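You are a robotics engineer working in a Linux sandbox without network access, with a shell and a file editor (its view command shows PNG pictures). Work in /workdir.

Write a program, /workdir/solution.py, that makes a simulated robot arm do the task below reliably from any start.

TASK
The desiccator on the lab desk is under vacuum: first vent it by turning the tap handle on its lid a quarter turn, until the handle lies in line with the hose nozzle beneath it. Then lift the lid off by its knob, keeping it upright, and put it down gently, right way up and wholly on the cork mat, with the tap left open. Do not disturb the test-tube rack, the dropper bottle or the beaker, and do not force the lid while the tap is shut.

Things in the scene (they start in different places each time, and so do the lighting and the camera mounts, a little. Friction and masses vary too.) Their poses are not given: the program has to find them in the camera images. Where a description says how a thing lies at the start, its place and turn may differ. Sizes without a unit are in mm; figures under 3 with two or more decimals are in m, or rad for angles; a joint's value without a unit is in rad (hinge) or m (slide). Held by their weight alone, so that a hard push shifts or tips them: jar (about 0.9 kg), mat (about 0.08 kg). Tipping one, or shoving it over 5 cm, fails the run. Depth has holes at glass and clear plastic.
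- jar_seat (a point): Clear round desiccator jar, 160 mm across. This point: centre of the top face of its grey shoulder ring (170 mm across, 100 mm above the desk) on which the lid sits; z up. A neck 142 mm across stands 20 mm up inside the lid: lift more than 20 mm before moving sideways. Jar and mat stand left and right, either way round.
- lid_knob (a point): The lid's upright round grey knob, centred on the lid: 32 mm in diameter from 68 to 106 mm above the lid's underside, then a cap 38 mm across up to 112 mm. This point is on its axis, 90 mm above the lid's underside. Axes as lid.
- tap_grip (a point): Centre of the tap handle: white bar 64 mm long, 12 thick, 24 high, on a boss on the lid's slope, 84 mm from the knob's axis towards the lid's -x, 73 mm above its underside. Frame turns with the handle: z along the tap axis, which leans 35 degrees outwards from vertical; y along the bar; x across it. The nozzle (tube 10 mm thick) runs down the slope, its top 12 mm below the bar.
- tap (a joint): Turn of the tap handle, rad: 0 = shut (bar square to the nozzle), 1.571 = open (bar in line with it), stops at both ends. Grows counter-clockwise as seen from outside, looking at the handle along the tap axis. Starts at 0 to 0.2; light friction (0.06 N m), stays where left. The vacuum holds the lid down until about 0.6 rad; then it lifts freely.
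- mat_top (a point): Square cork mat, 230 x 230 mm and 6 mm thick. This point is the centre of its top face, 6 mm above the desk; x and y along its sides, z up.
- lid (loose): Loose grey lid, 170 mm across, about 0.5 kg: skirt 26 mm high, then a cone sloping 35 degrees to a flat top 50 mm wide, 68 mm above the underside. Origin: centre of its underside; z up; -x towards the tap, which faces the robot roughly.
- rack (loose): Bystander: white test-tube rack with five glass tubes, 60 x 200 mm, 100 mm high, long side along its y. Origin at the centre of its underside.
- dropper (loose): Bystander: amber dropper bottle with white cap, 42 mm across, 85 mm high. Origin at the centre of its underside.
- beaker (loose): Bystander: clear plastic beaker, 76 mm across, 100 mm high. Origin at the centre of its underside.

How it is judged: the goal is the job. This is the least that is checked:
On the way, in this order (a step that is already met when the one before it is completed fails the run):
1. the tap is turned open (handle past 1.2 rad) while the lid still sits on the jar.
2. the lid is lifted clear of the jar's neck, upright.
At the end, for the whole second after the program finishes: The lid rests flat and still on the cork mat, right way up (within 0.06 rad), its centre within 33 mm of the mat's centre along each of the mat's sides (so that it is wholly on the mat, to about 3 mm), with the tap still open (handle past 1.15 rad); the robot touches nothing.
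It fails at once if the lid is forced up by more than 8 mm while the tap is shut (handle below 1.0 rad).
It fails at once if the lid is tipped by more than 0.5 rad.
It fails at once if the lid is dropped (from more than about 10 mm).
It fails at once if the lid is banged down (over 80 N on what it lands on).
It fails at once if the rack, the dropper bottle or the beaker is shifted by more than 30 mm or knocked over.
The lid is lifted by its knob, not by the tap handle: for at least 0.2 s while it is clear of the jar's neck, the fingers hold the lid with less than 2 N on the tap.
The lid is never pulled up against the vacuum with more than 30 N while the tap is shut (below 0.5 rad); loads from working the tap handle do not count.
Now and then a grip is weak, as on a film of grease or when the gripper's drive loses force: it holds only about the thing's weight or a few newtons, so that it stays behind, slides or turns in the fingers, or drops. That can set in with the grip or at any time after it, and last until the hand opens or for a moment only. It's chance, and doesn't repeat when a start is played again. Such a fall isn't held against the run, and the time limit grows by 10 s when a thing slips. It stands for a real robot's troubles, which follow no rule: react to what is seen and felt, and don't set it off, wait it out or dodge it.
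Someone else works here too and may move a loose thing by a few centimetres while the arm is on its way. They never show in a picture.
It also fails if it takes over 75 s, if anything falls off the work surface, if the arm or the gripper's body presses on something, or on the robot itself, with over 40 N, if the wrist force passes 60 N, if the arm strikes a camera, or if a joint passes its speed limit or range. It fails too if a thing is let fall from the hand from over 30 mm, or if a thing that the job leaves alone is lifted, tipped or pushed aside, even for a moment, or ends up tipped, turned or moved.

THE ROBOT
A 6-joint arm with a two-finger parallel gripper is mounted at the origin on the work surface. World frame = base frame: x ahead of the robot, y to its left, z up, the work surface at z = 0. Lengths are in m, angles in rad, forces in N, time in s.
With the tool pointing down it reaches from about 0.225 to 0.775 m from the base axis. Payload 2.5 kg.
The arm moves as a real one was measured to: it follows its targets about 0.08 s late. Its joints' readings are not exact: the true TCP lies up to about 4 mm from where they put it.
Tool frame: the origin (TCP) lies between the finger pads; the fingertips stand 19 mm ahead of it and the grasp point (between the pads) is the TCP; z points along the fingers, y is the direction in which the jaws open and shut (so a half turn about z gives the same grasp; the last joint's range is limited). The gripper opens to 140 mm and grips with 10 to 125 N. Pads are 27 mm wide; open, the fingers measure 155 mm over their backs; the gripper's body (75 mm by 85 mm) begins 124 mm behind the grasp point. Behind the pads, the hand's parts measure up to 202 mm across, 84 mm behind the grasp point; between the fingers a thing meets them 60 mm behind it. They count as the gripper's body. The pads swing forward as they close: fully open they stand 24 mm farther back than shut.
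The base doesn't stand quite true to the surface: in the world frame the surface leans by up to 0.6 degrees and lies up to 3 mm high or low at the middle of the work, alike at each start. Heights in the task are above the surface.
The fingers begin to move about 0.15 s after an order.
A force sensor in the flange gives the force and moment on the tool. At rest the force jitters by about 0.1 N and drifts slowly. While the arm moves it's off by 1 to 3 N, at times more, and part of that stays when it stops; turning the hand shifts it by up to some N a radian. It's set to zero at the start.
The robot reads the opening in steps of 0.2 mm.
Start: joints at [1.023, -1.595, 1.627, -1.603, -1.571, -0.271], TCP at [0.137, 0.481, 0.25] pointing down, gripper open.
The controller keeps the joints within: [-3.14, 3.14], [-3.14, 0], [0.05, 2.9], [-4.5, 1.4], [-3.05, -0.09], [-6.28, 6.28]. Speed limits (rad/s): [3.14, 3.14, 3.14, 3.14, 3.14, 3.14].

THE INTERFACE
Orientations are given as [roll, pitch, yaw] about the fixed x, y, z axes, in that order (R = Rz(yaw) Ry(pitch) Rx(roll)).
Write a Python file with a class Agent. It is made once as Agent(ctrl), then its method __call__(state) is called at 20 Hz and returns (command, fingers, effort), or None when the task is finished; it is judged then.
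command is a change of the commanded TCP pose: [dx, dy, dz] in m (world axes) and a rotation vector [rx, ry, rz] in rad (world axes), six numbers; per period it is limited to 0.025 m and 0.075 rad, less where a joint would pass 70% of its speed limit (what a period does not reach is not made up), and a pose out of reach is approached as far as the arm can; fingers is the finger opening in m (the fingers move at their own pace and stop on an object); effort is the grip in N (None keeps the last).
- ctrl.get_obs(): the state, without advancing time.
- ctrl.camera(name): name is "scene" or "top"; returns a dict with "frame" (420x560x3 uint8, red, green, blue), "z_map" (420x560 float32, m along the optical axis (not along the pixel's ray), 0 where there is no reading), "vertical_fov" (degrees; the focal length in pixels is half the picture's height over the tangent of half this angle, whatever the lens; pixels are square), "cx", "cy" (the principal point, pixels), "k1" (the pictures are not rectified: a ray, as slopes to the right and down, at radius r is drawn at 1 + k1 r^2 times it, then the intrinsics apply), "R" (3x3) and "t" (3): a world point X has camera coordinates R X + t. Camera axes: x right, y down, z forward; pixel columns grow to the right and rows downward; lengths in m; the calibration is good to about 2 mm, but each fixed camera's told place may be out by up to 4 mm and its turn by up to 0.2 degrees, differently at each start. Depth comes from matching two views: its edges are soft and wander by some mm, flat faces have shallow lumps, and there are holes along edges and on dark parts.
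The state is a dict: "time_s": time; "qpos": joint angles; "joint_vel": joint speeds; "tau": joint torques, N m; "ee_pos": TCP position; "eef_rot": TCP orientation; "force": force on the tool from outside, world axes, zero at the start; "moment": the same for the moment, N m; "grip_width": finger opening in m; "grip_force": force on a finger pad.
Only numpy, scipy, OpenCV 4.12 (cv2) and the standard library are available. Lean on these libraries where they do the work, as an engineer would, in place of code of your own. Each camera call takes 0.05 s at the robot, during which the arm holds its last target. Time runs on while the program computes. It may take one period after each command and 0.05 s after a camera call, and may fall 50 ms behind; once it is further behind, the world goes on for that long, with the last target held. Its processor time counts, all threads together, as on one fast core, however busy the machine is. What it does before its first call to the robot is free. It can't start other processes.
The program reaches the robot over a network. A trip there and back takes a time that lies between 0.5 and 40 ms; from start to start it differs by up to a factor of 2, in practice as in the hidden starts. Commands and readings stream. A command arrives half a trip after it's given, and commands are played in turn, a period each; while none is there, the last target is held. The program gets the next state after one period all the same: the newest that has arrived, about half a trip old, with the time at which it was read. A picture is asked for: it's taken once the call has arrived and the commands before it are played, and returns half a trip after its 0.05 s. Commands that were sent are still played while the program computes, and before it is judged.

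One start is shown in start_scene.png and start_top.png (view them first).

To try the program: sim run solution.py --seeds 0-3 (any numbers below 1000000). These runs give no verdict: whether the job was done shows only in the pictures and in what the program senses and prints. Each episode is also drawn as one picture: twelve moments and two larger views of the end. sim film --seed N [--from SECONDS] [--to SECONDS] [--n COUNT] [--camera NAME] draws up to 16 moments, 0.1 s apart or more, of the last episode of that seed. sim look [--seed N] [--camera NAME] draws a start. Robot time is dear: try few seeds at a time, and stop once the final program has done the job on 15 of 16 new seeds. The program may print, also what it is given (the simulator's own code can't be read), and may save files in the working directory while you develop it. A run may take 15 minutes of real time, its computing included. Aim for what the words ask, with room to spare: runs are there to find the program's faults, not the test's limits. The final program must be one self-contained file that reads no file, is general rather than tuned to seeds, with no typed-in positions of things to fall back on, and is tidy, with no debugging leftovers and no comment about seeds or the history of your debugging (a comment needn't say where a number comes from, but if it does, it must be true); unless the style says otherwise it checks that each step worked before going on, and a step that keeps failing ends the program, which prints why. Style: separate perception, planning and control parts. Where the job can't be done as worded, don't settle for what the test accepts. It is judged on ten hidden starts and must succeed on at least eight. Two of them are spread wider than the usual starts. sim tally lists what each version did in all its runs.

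View /workdir/start_scene.png

View /workdir/start_top.png

```bash
cd /workdir; ls -la; sim --help; sim run --help; sim look --help; sim film --help; nproc; python3 -V
```

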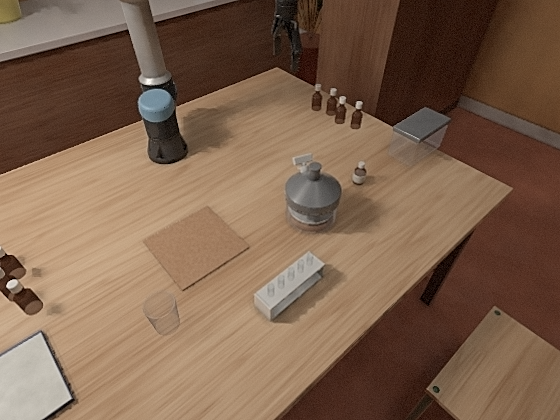

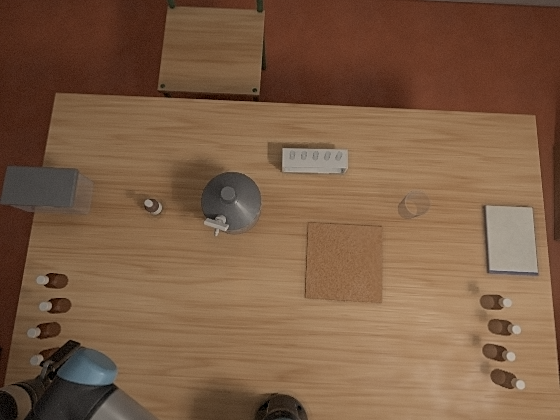

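```text
total 664
drwxr-xr-x  3 agent agent   4096 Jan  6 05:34 .
drwxr-xr-x 23 root  root    4096 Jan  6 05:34 ..
drwxr-xr-x  2 agent agent   4096 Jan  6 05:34 pics
-rw-r--r--  1 agent agent 352426 Jan  1  1970 start_scene.png
-rw-r--r--  1 agent agent 307345 Jan  1  1970 start_top.png
usage: sim [-h] {run,look,film,tally} ...

positional arguments:
  {run,look,film,tally}

options:
  -h, --help            show this help message and exit
usage: sim run [-h] [--seeds SEEDS] [--film] program

positional arguments:
  program

options:
  -h, --help     show this help message and exit
  --seeds SEEDS
  --film
usage: sim look [-h] [--seed SEED] [--camera CAMERA]

options:
  -h, --help       show this help message and exit
  --seed SEED
  --camera CAMERA
usage: sim film [-h] [--seed SEED] [--from START] [--to STOP] [--n N]
                [--camera CAMERA]

options:
  -h, --help       show this help message and exit
  --seed SEED
  --from START
  --to STOP
  --n N
  --camera CAMERA
4
Python 3.13.15
```

```bash
cd /workdir; mkdir -p data; cat > grab.py <<'E'
import numpy as np, pickle, time, os
class Agent:
    def __init__(s, ctrl): s.c=ctrl
    def __call__(s, st):
        d={'state':st,'top':[s.c.camera('top') for _ in range(4)],'scene':[s.c.camera('scene') for _ in range(4)]}
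        n=len(os.listdir('data'))
        pickle.dump(d,open('data/g%02d_%d.pkl'%(n,int(time.time()*1000)%100000),'wb'))
        print(n,st,{k:v for k,v in d['top'][0].items() if k not in('frame','z_map')},{k:v for k,v in d['scene'][0].items() if k not in('frame','z_map')}, s.c.get_obs()['time_s'])
        return None
E
time sim run grab.py --seeds 0-1; ls data pics; python3 -c "import matplotlib, scipy, cv2"
```

```text
seed 0: ran (2.02 s)
  peaks (forces smoothed over 0.04 s; joint_speed as a share of its limit): {'wrist_N': 0.02, 'joint_speed': 0.0}
  printed:
    1 {'time_s': 0.0, 'qpos': array([ 1.0227  , -1.5945  ,  1.6272  , -1.6035  , -1.5708  , -0.271308]), 'joint_vel': array([ 0.00111012, -0.00066831, -0.00176818, -0.00158585, -0.00171828,
           -0.00027138]), 'tau': array([ 5.35061426e-02, -2.27099374e+01, -2.36970842e+01, -2.69410825e+00,
           -6.95720968e-04,  2.12413296e-02]), 'ee_pos': array([0.13663547, 0.48097729, 0.25019886]), 'eef_rot': array([ 3.14158813e+00, -2.55445470e-06,  1.29400800e+00]), 'force': array([0., 0., 0.]), 'moment': array([-4.76335004e-05, -6.70218568e-04,  4.05422182e-04]), 'grip_force': 0.0, 'grip_width': 0.14007} {'vertical_fov': 54.43071506094823, 'cx': 278.4895656331258, 'cy': 207.61244624019943, 'k1': -0.008906423673271813, 'R': array([[-2.41173106e-02, -9.99693598e-01, -5.57367963e-03],
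           [-9.77669329e-01,  2.47494911e-02, -2.08686715e-01],
           [ 2.08760718e-01,  4.16253297e-04, -9.77966661e-01]]), 't': array([0.04965395, 0.61182421, 1.14689387])} {'vertical_fov': 58.68239731384603, 'cx': 277.98753272967883, 'cy': 209.93485548829636, 'k1': 0.023069475588722226, 'R': array([[ 0.68474307,  0.72877121,  0.00441135],
           [ 0.52686918, -0.49083857, -0.69389218],
           [-0.50352338,  0.47746207, -0.7200654 ]]), 't': array([-0.43872196, -0.19769303,  1.4504406 ])} 0.7
seed 1: ran (2.02 s)
  peaks (forces smoothed over 0.04 s; joint_speed as a share of its limit): {'wrist_N': 0.02, 'joint_speed': 0.0}
  printed:
    0 {'time_s': 0.0, 'qpos': array([ 1.0227  , -1.5945  ,  1.6272  , -1.6035  , -1.5708  , -0.271296]), 'joint_vel': array([-0.00040277,  0.00039817, -0.00144551, -0.00076638,  0.00249163,
            0.00163754]), 'tau': array([  0.06500599, -22.77947697, -23.67083754,  -2.68623282,
             0.05790496,   0.04941282]), 'ee_pos': array([0.13663547, 0.48097729, 0.25019886]), 'eef_rot': array([ 3.14158813e+00, -2.55450898e-06,  1.29399600e+00]), 'force': array([0., 0., 0.]), 'moment': array([0.00776821, 0.00517851, 0.00292715]), 'grip_force': 0.0, 'grip_width': 0.14007} {'vertical_fov': 54.43071506094823, 'cx': 278.4895656331258, 'cy': 207.61244624019943, 'k1': -0.008906423673271813, 'R': array([[-0.04014183, -0.99912452, -0.01178242],
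           [-0.97548527,  0.04174013, -0.21607003],
           [ 0.21637267,  0.00282013, -0.97630677]]), 't': array([0.07255473, 0.6095145 , 1.16736649])} {'vertical_fov': 58.68239731384603, 'cx': 277.98753272967883, 'cy': 209.93485548829636, 'k1': 0.023069475588722226, 'R': array([[ 0.70086629,  0.71323211,  0.00929454],
           [ 0.49945718, -0.48141151, -0.72026765],
           [-0.50924352,  0.50945354, -0.693634  ]]), 't': array([-0.45417526, -0.17598277,  1.43471624])} 0.7
2 run
data:
g00_50693.pkl
g01_50874.pkl

pics:

real	0m4.299s
user	0m0.024s
sys	0m0.004s
Traceback (most recent call last):
  File "<string>", line 1, in <module>
    import matplotlib, scipy, cv2
ModuleNotFoundError: No module named 'matplotlib'
```

```bash
cd /workdir; rm data/*; sed -i 's/^        print(n,st.*/        print(name)/; s/^        n=len.*/        name="data\/g%d.pkl"%(int(time.time()*1e6)%10**9)/; s/open(.data\/g%02d.*/open(name,"wb"))/' grab.py; sim run grab.py --seeds 0-15 > out.txt; python3 - <<'E'
import re,os
t=open('out.txt').read()
for s,f in re.findall(r'seed (\d+):.*?(data/g\d+.pkl)',t,re.S): os.rename(f,'data/s%s.pkl'%s)
E
ls data
cat > view.py <<'E'
import pickle,numpy as np,cv2
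for cam in('top','scene'):
    ims=[pickle.load(open(f'data/s{s}.pkl','rb'))[cam][0]['frame'][:,:,::-1] for s in range(16)]
    cv2.imwrite(f'pics/all_{cam}.png',np.vstack([np.hstack(ims[i*4:i*4+4]) for i in range(4)]))
E
python3 view.py
```

View /workdir/pics/all_top.png

View /workdir/pics/all_scene.png

```text
s0.pkl
s1.pkl
s10.pkl
s11.pkl
s12.pkl
s13.pkl
s14.pkl
s15.pkl
s2.pkl
s3.pkl
s4.pkl
s5.pkl
s6.pkl
s7.pkl
s8.pkl
s9.pkl
```

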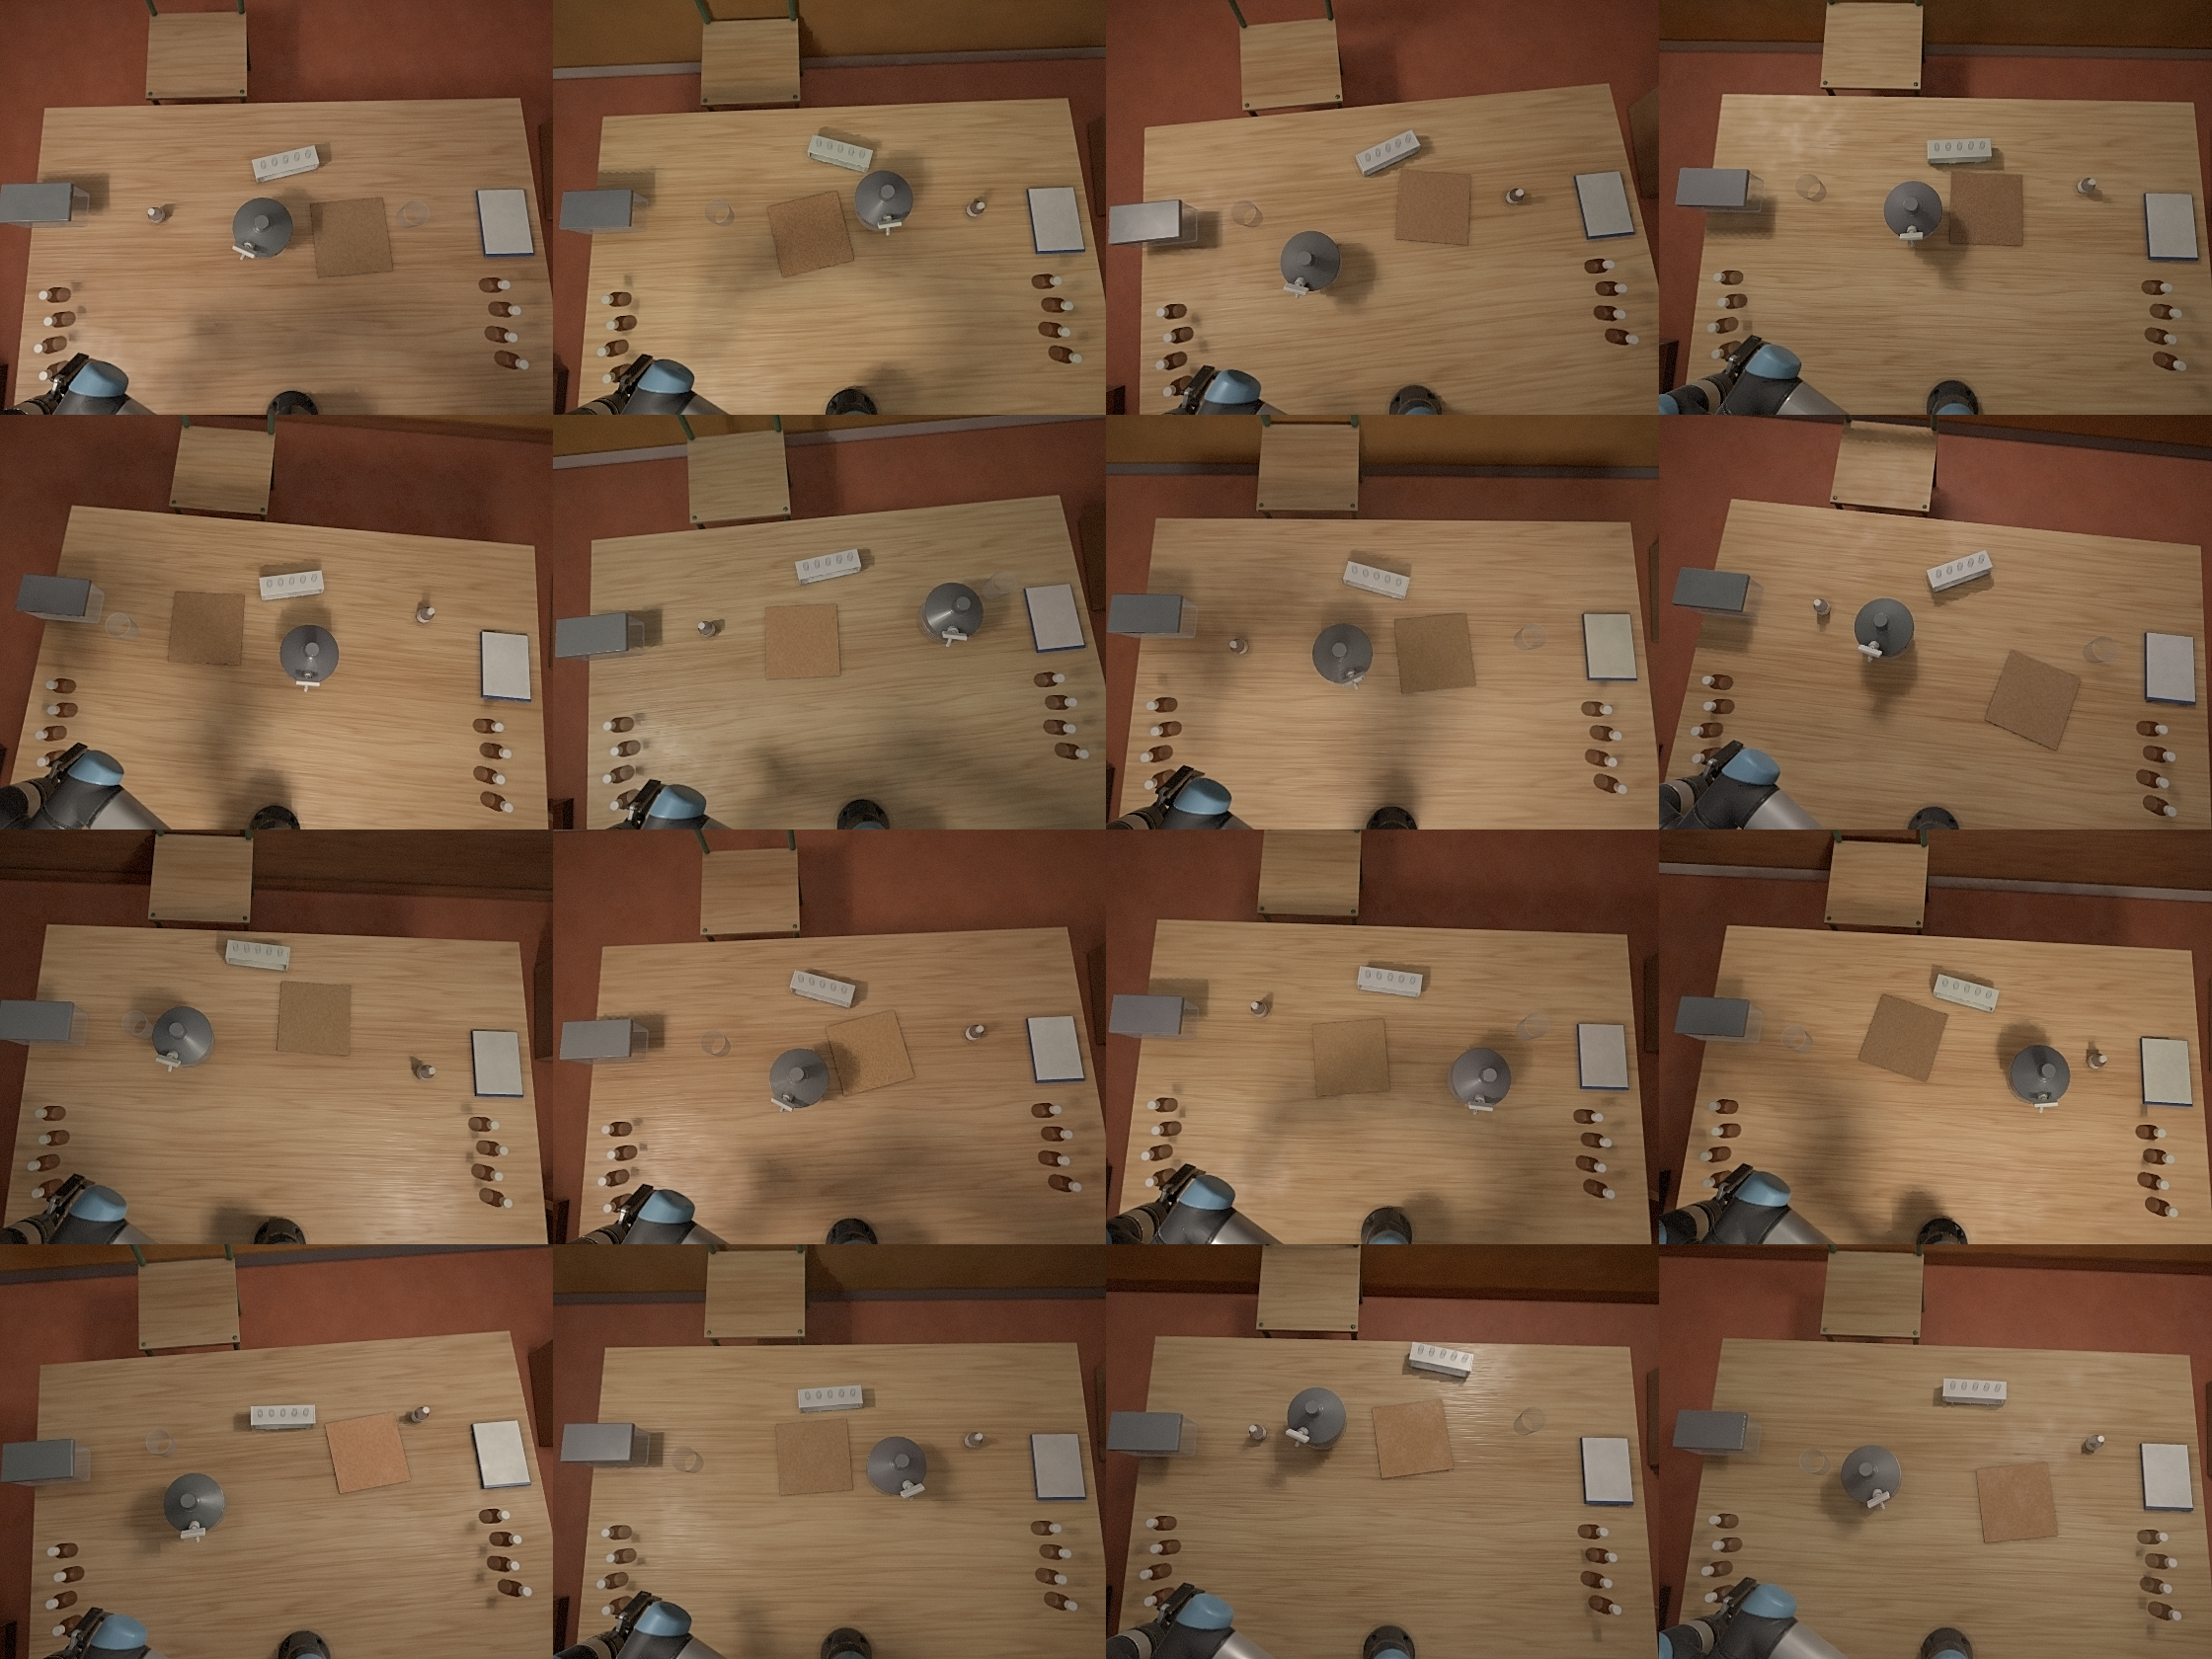

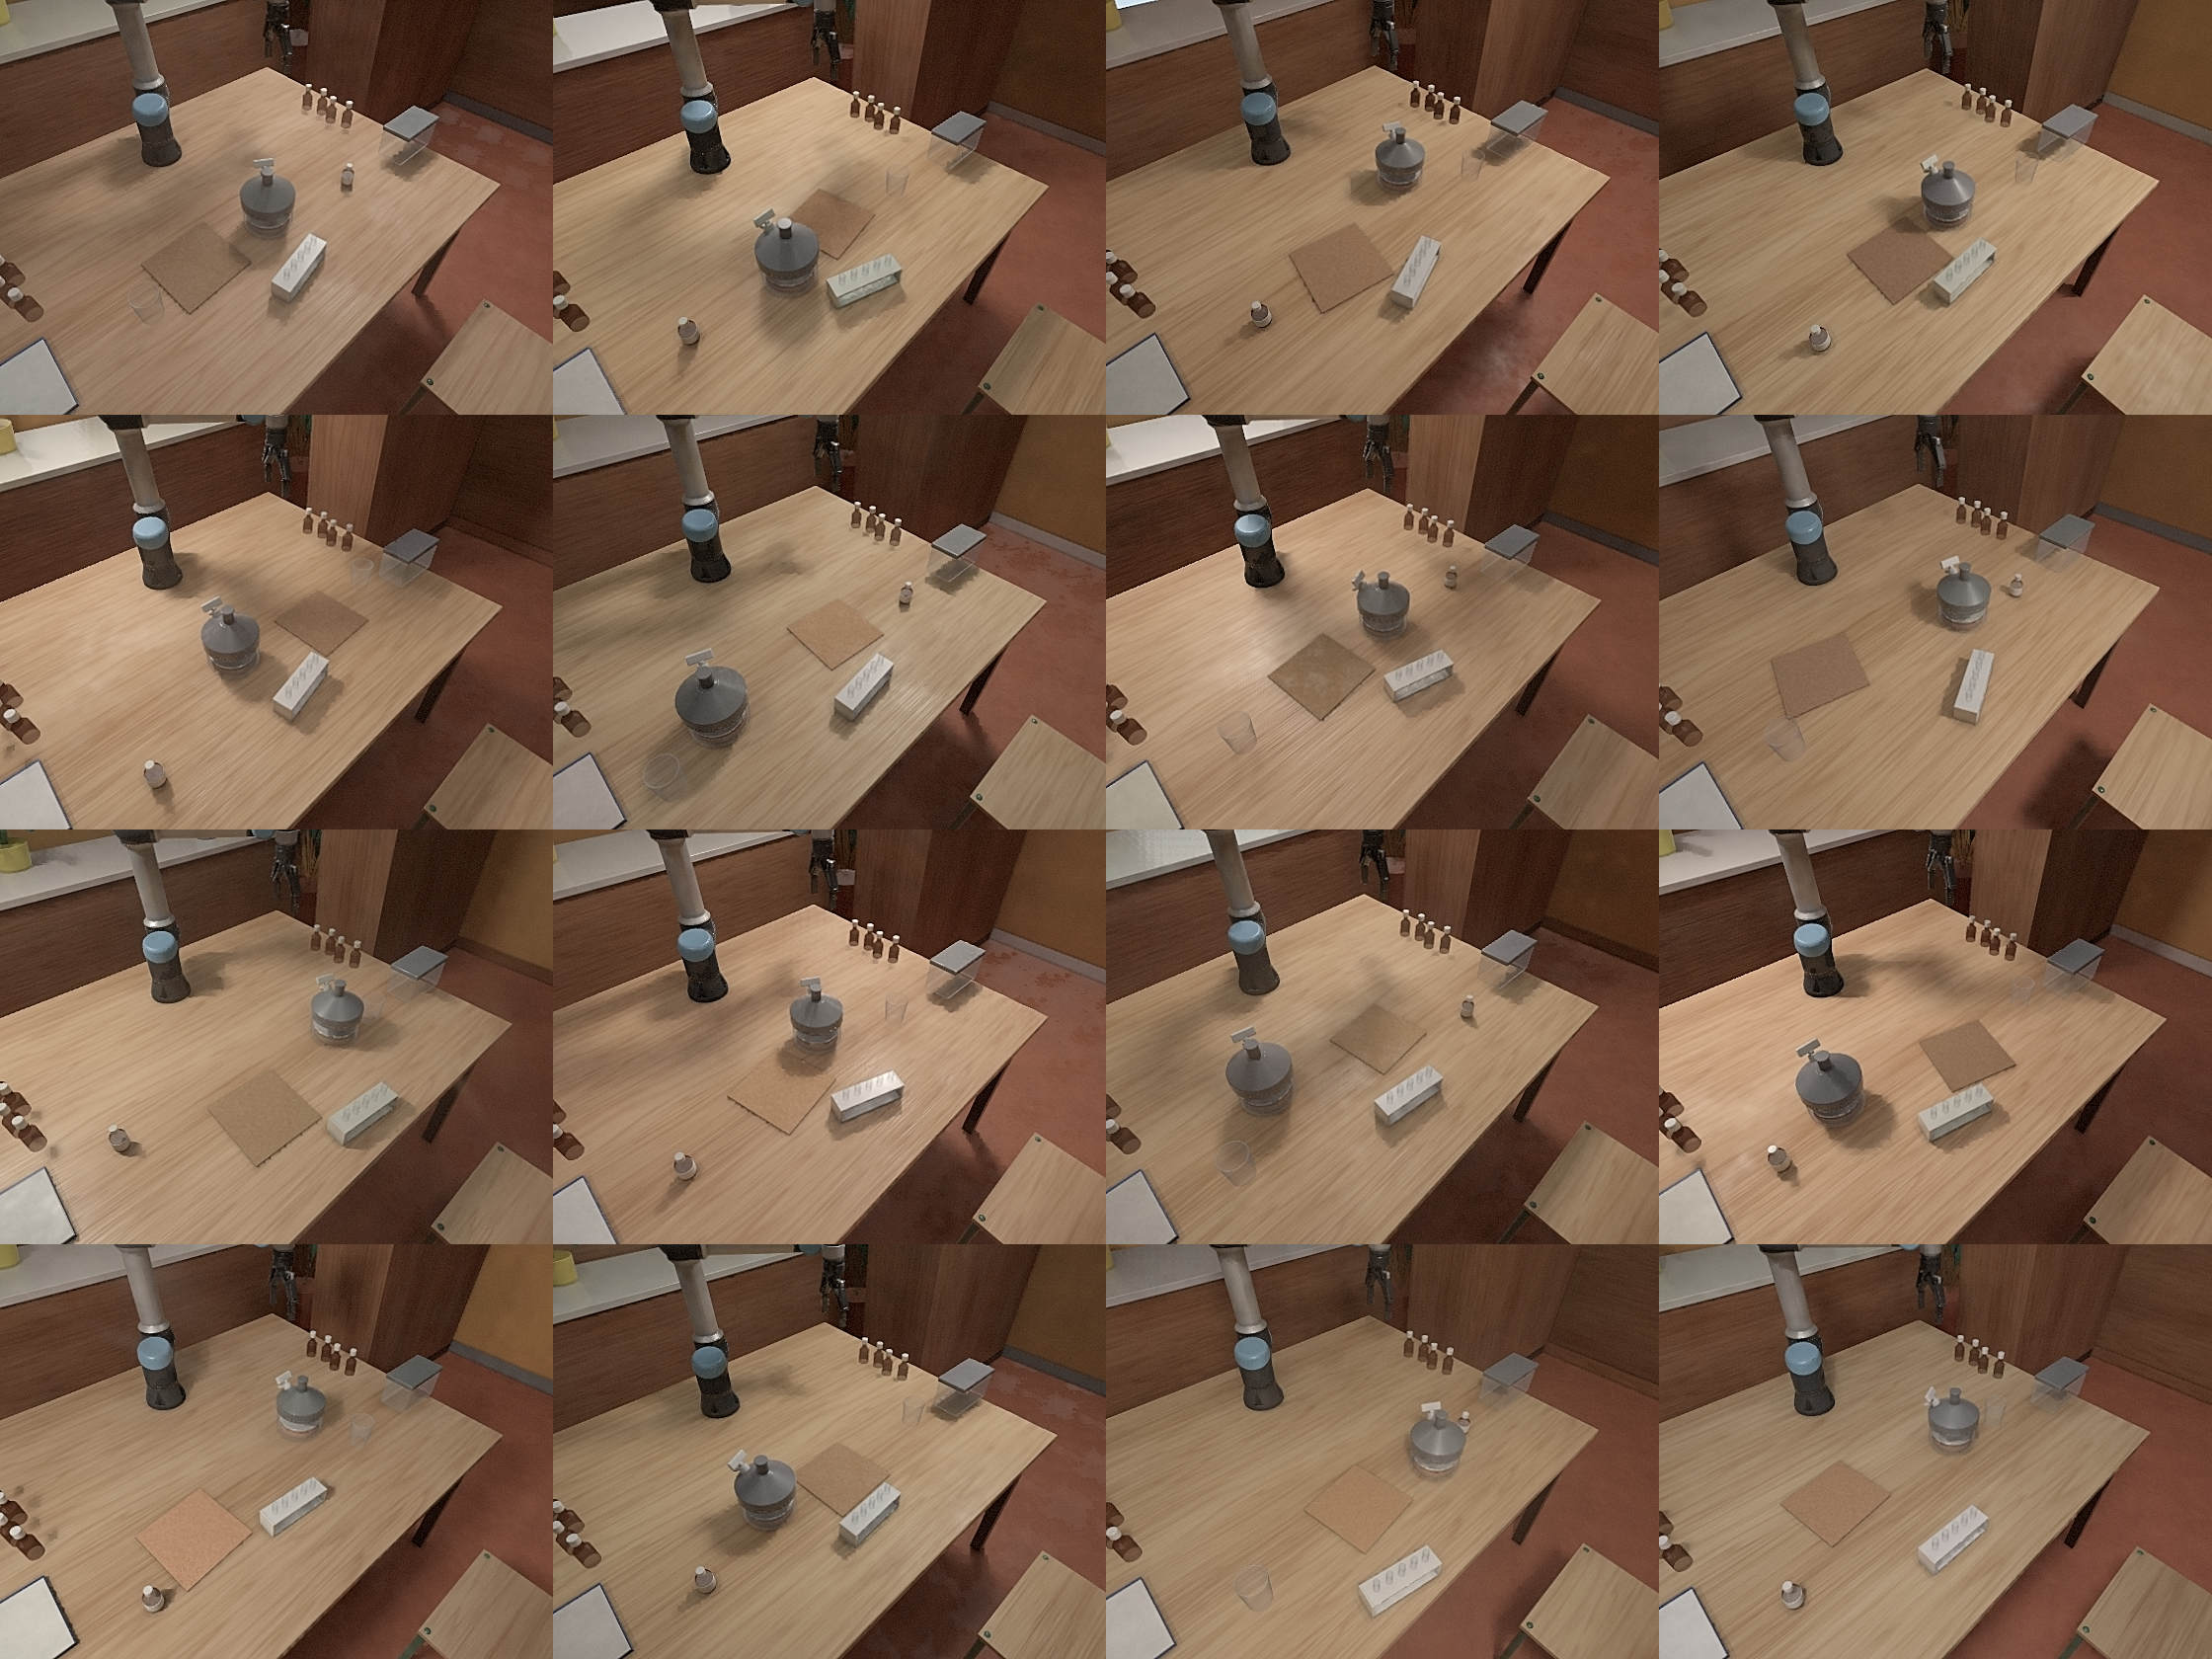

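```bash
cd /workdir; cat > view2.py <<'E'
import pickle,numpy as np,cv2
def cloud(c,z=None):
    z=c['z_map'] if z is None else z
    f=210/np.tan(np.radians(c['vertical_fov'])/2)
    v,u=np.mgrid[:420,:560]; d=np.dstack([(u-c['cx'])/f,(v-c['cy'])/f]); s=d.copy()
    for _ in range(5): s=d/(1+c['k1']*(s**2).sum(2,keepdims=True))
    P=np.dstack([s*z[...,None],z]); return (P-c['t'])@c['R']
def proj(c,X):
    f=210/np.tan(np.radians(c['vertical_fov'])/2)
    p=X@c['R'].T+c['t']; s=p[...,:2]/p[...,2:]; s=s*(1+c['k1']*(s**2).sum(-1,keepdims=True)); return s*f+[c['cx'],c['cy']]
if __name__=='__main__':
  rows=[];rows2=[]
  for s in (0,6,14):
    d=pickle.load(open(f'data/s{s}.pkl','rb')); r=[];r2=[]
    for cam in('top','scene'):
        c=d[cam][0]; W=cloud(c); print(cam,-c['R'].T@c['t'])
        ok=(c['z_map']>0)&(abs(W[...,2])<.015)&(W[...,0]>.2)&(W[...,0]<.8)&(abs(W[...,1])<.5)
        A=np.c_[W[ok][:,:2],np.ones(ok.sum())]; p=np.linalg.lstsq(A,W[ok][:,2],rcond=None)[0]; print(p,(A@p-W[ok][:,2]).std(), (c['z_map']-d[cam][1]['z_map'])[ok&(d[cam][1]['z_map']>0)].std(), (c['frame'].astype(float)-d[cam][1]['frame']).std())
        h=W[...,2]-W[...,:2]@p[:2]-p[2]
        im=cv2.applyColorMap(np.clip((h+.008)/.024*255,0,255).astype('u1'),cv2.COLORMAP_TURBO); im[c['z_map']==0]=0; r.append(im)
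        if cam=='top':
            m=(h>.13)&(h<.22)&(W[...,0]>.3)&(abs(W[...,1])<.45)&(c['z_map']>0); ctr=np.median(W[m],0); print(ctr)
        u,v=proj(c,ctr).astype(int)
        im=cv2.applyColorMap(np.clip((h-.1)/.12*255,0,255).astype('u1'),cv2.COLORMAP_TURBO); im[c['z_map']==0]=0
        for i in (c['frame'][:,:,::-1],im): r2.append(cv2.resize(i[v-45:v+45,u-45:u+45],None,fx=5,fy=5,interpolation=cv2.INTER_NEAREST))
    rows.append(np.hstack(r)); rows2.append(np.hstack(r2))
  cv2.imwrite('pics/h.png',np.vstack(rows)); cv2.imwrite('pics/z.png',np.vstack(rows2))
E
python3 view2.py
```

View /workdir/pics/h.png

View /workdir/pics/z.png

```text
top [0.3599329  0.034019   1.24958031]
[ 8.87617329e-04  3.30309021e-03 -2.22038115e-06] 0.0036809244169691445 0.0039454172 3.0494585621229398
[0.52831255 0.07425817 0.15183244]
scene [ 1.13490095 -0.4698378   0.90916979]
[-0.00429017  0.00707881  0.0107182 ] 0.0028284627530873233 0.0036904947 3.9804422327605438
top [0.38186509 0.02978339 1.26454124]
[ 0.00115992 -0.00010982  0.00670699] 0.0032846800404981056 0.0038731275 3.152940393939608
[0.49843823 0.13547554 0.15771173]
scene [ 1.13609324 -0.47729577  0.9019693 ]
[0.00066154 0.00533403 0.00472441] 0.0032132264126804957 0.0037755668 4.0931143325269685
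top [0.37530878 0.04223369 1.26870152]
[0.00325382 0.00255407 0.00396079] 0.003453866685811244 0.0039478107 3.4609807116277755
[0.66204886 0.22608002 0.1576438 ]
scene [ 1.15425147 -0.48162875  0.88951974]
[0.00266081 0.01000517 0.003966  ] 0.003085655727758192 0.0037790893 3.6157145383139633
```

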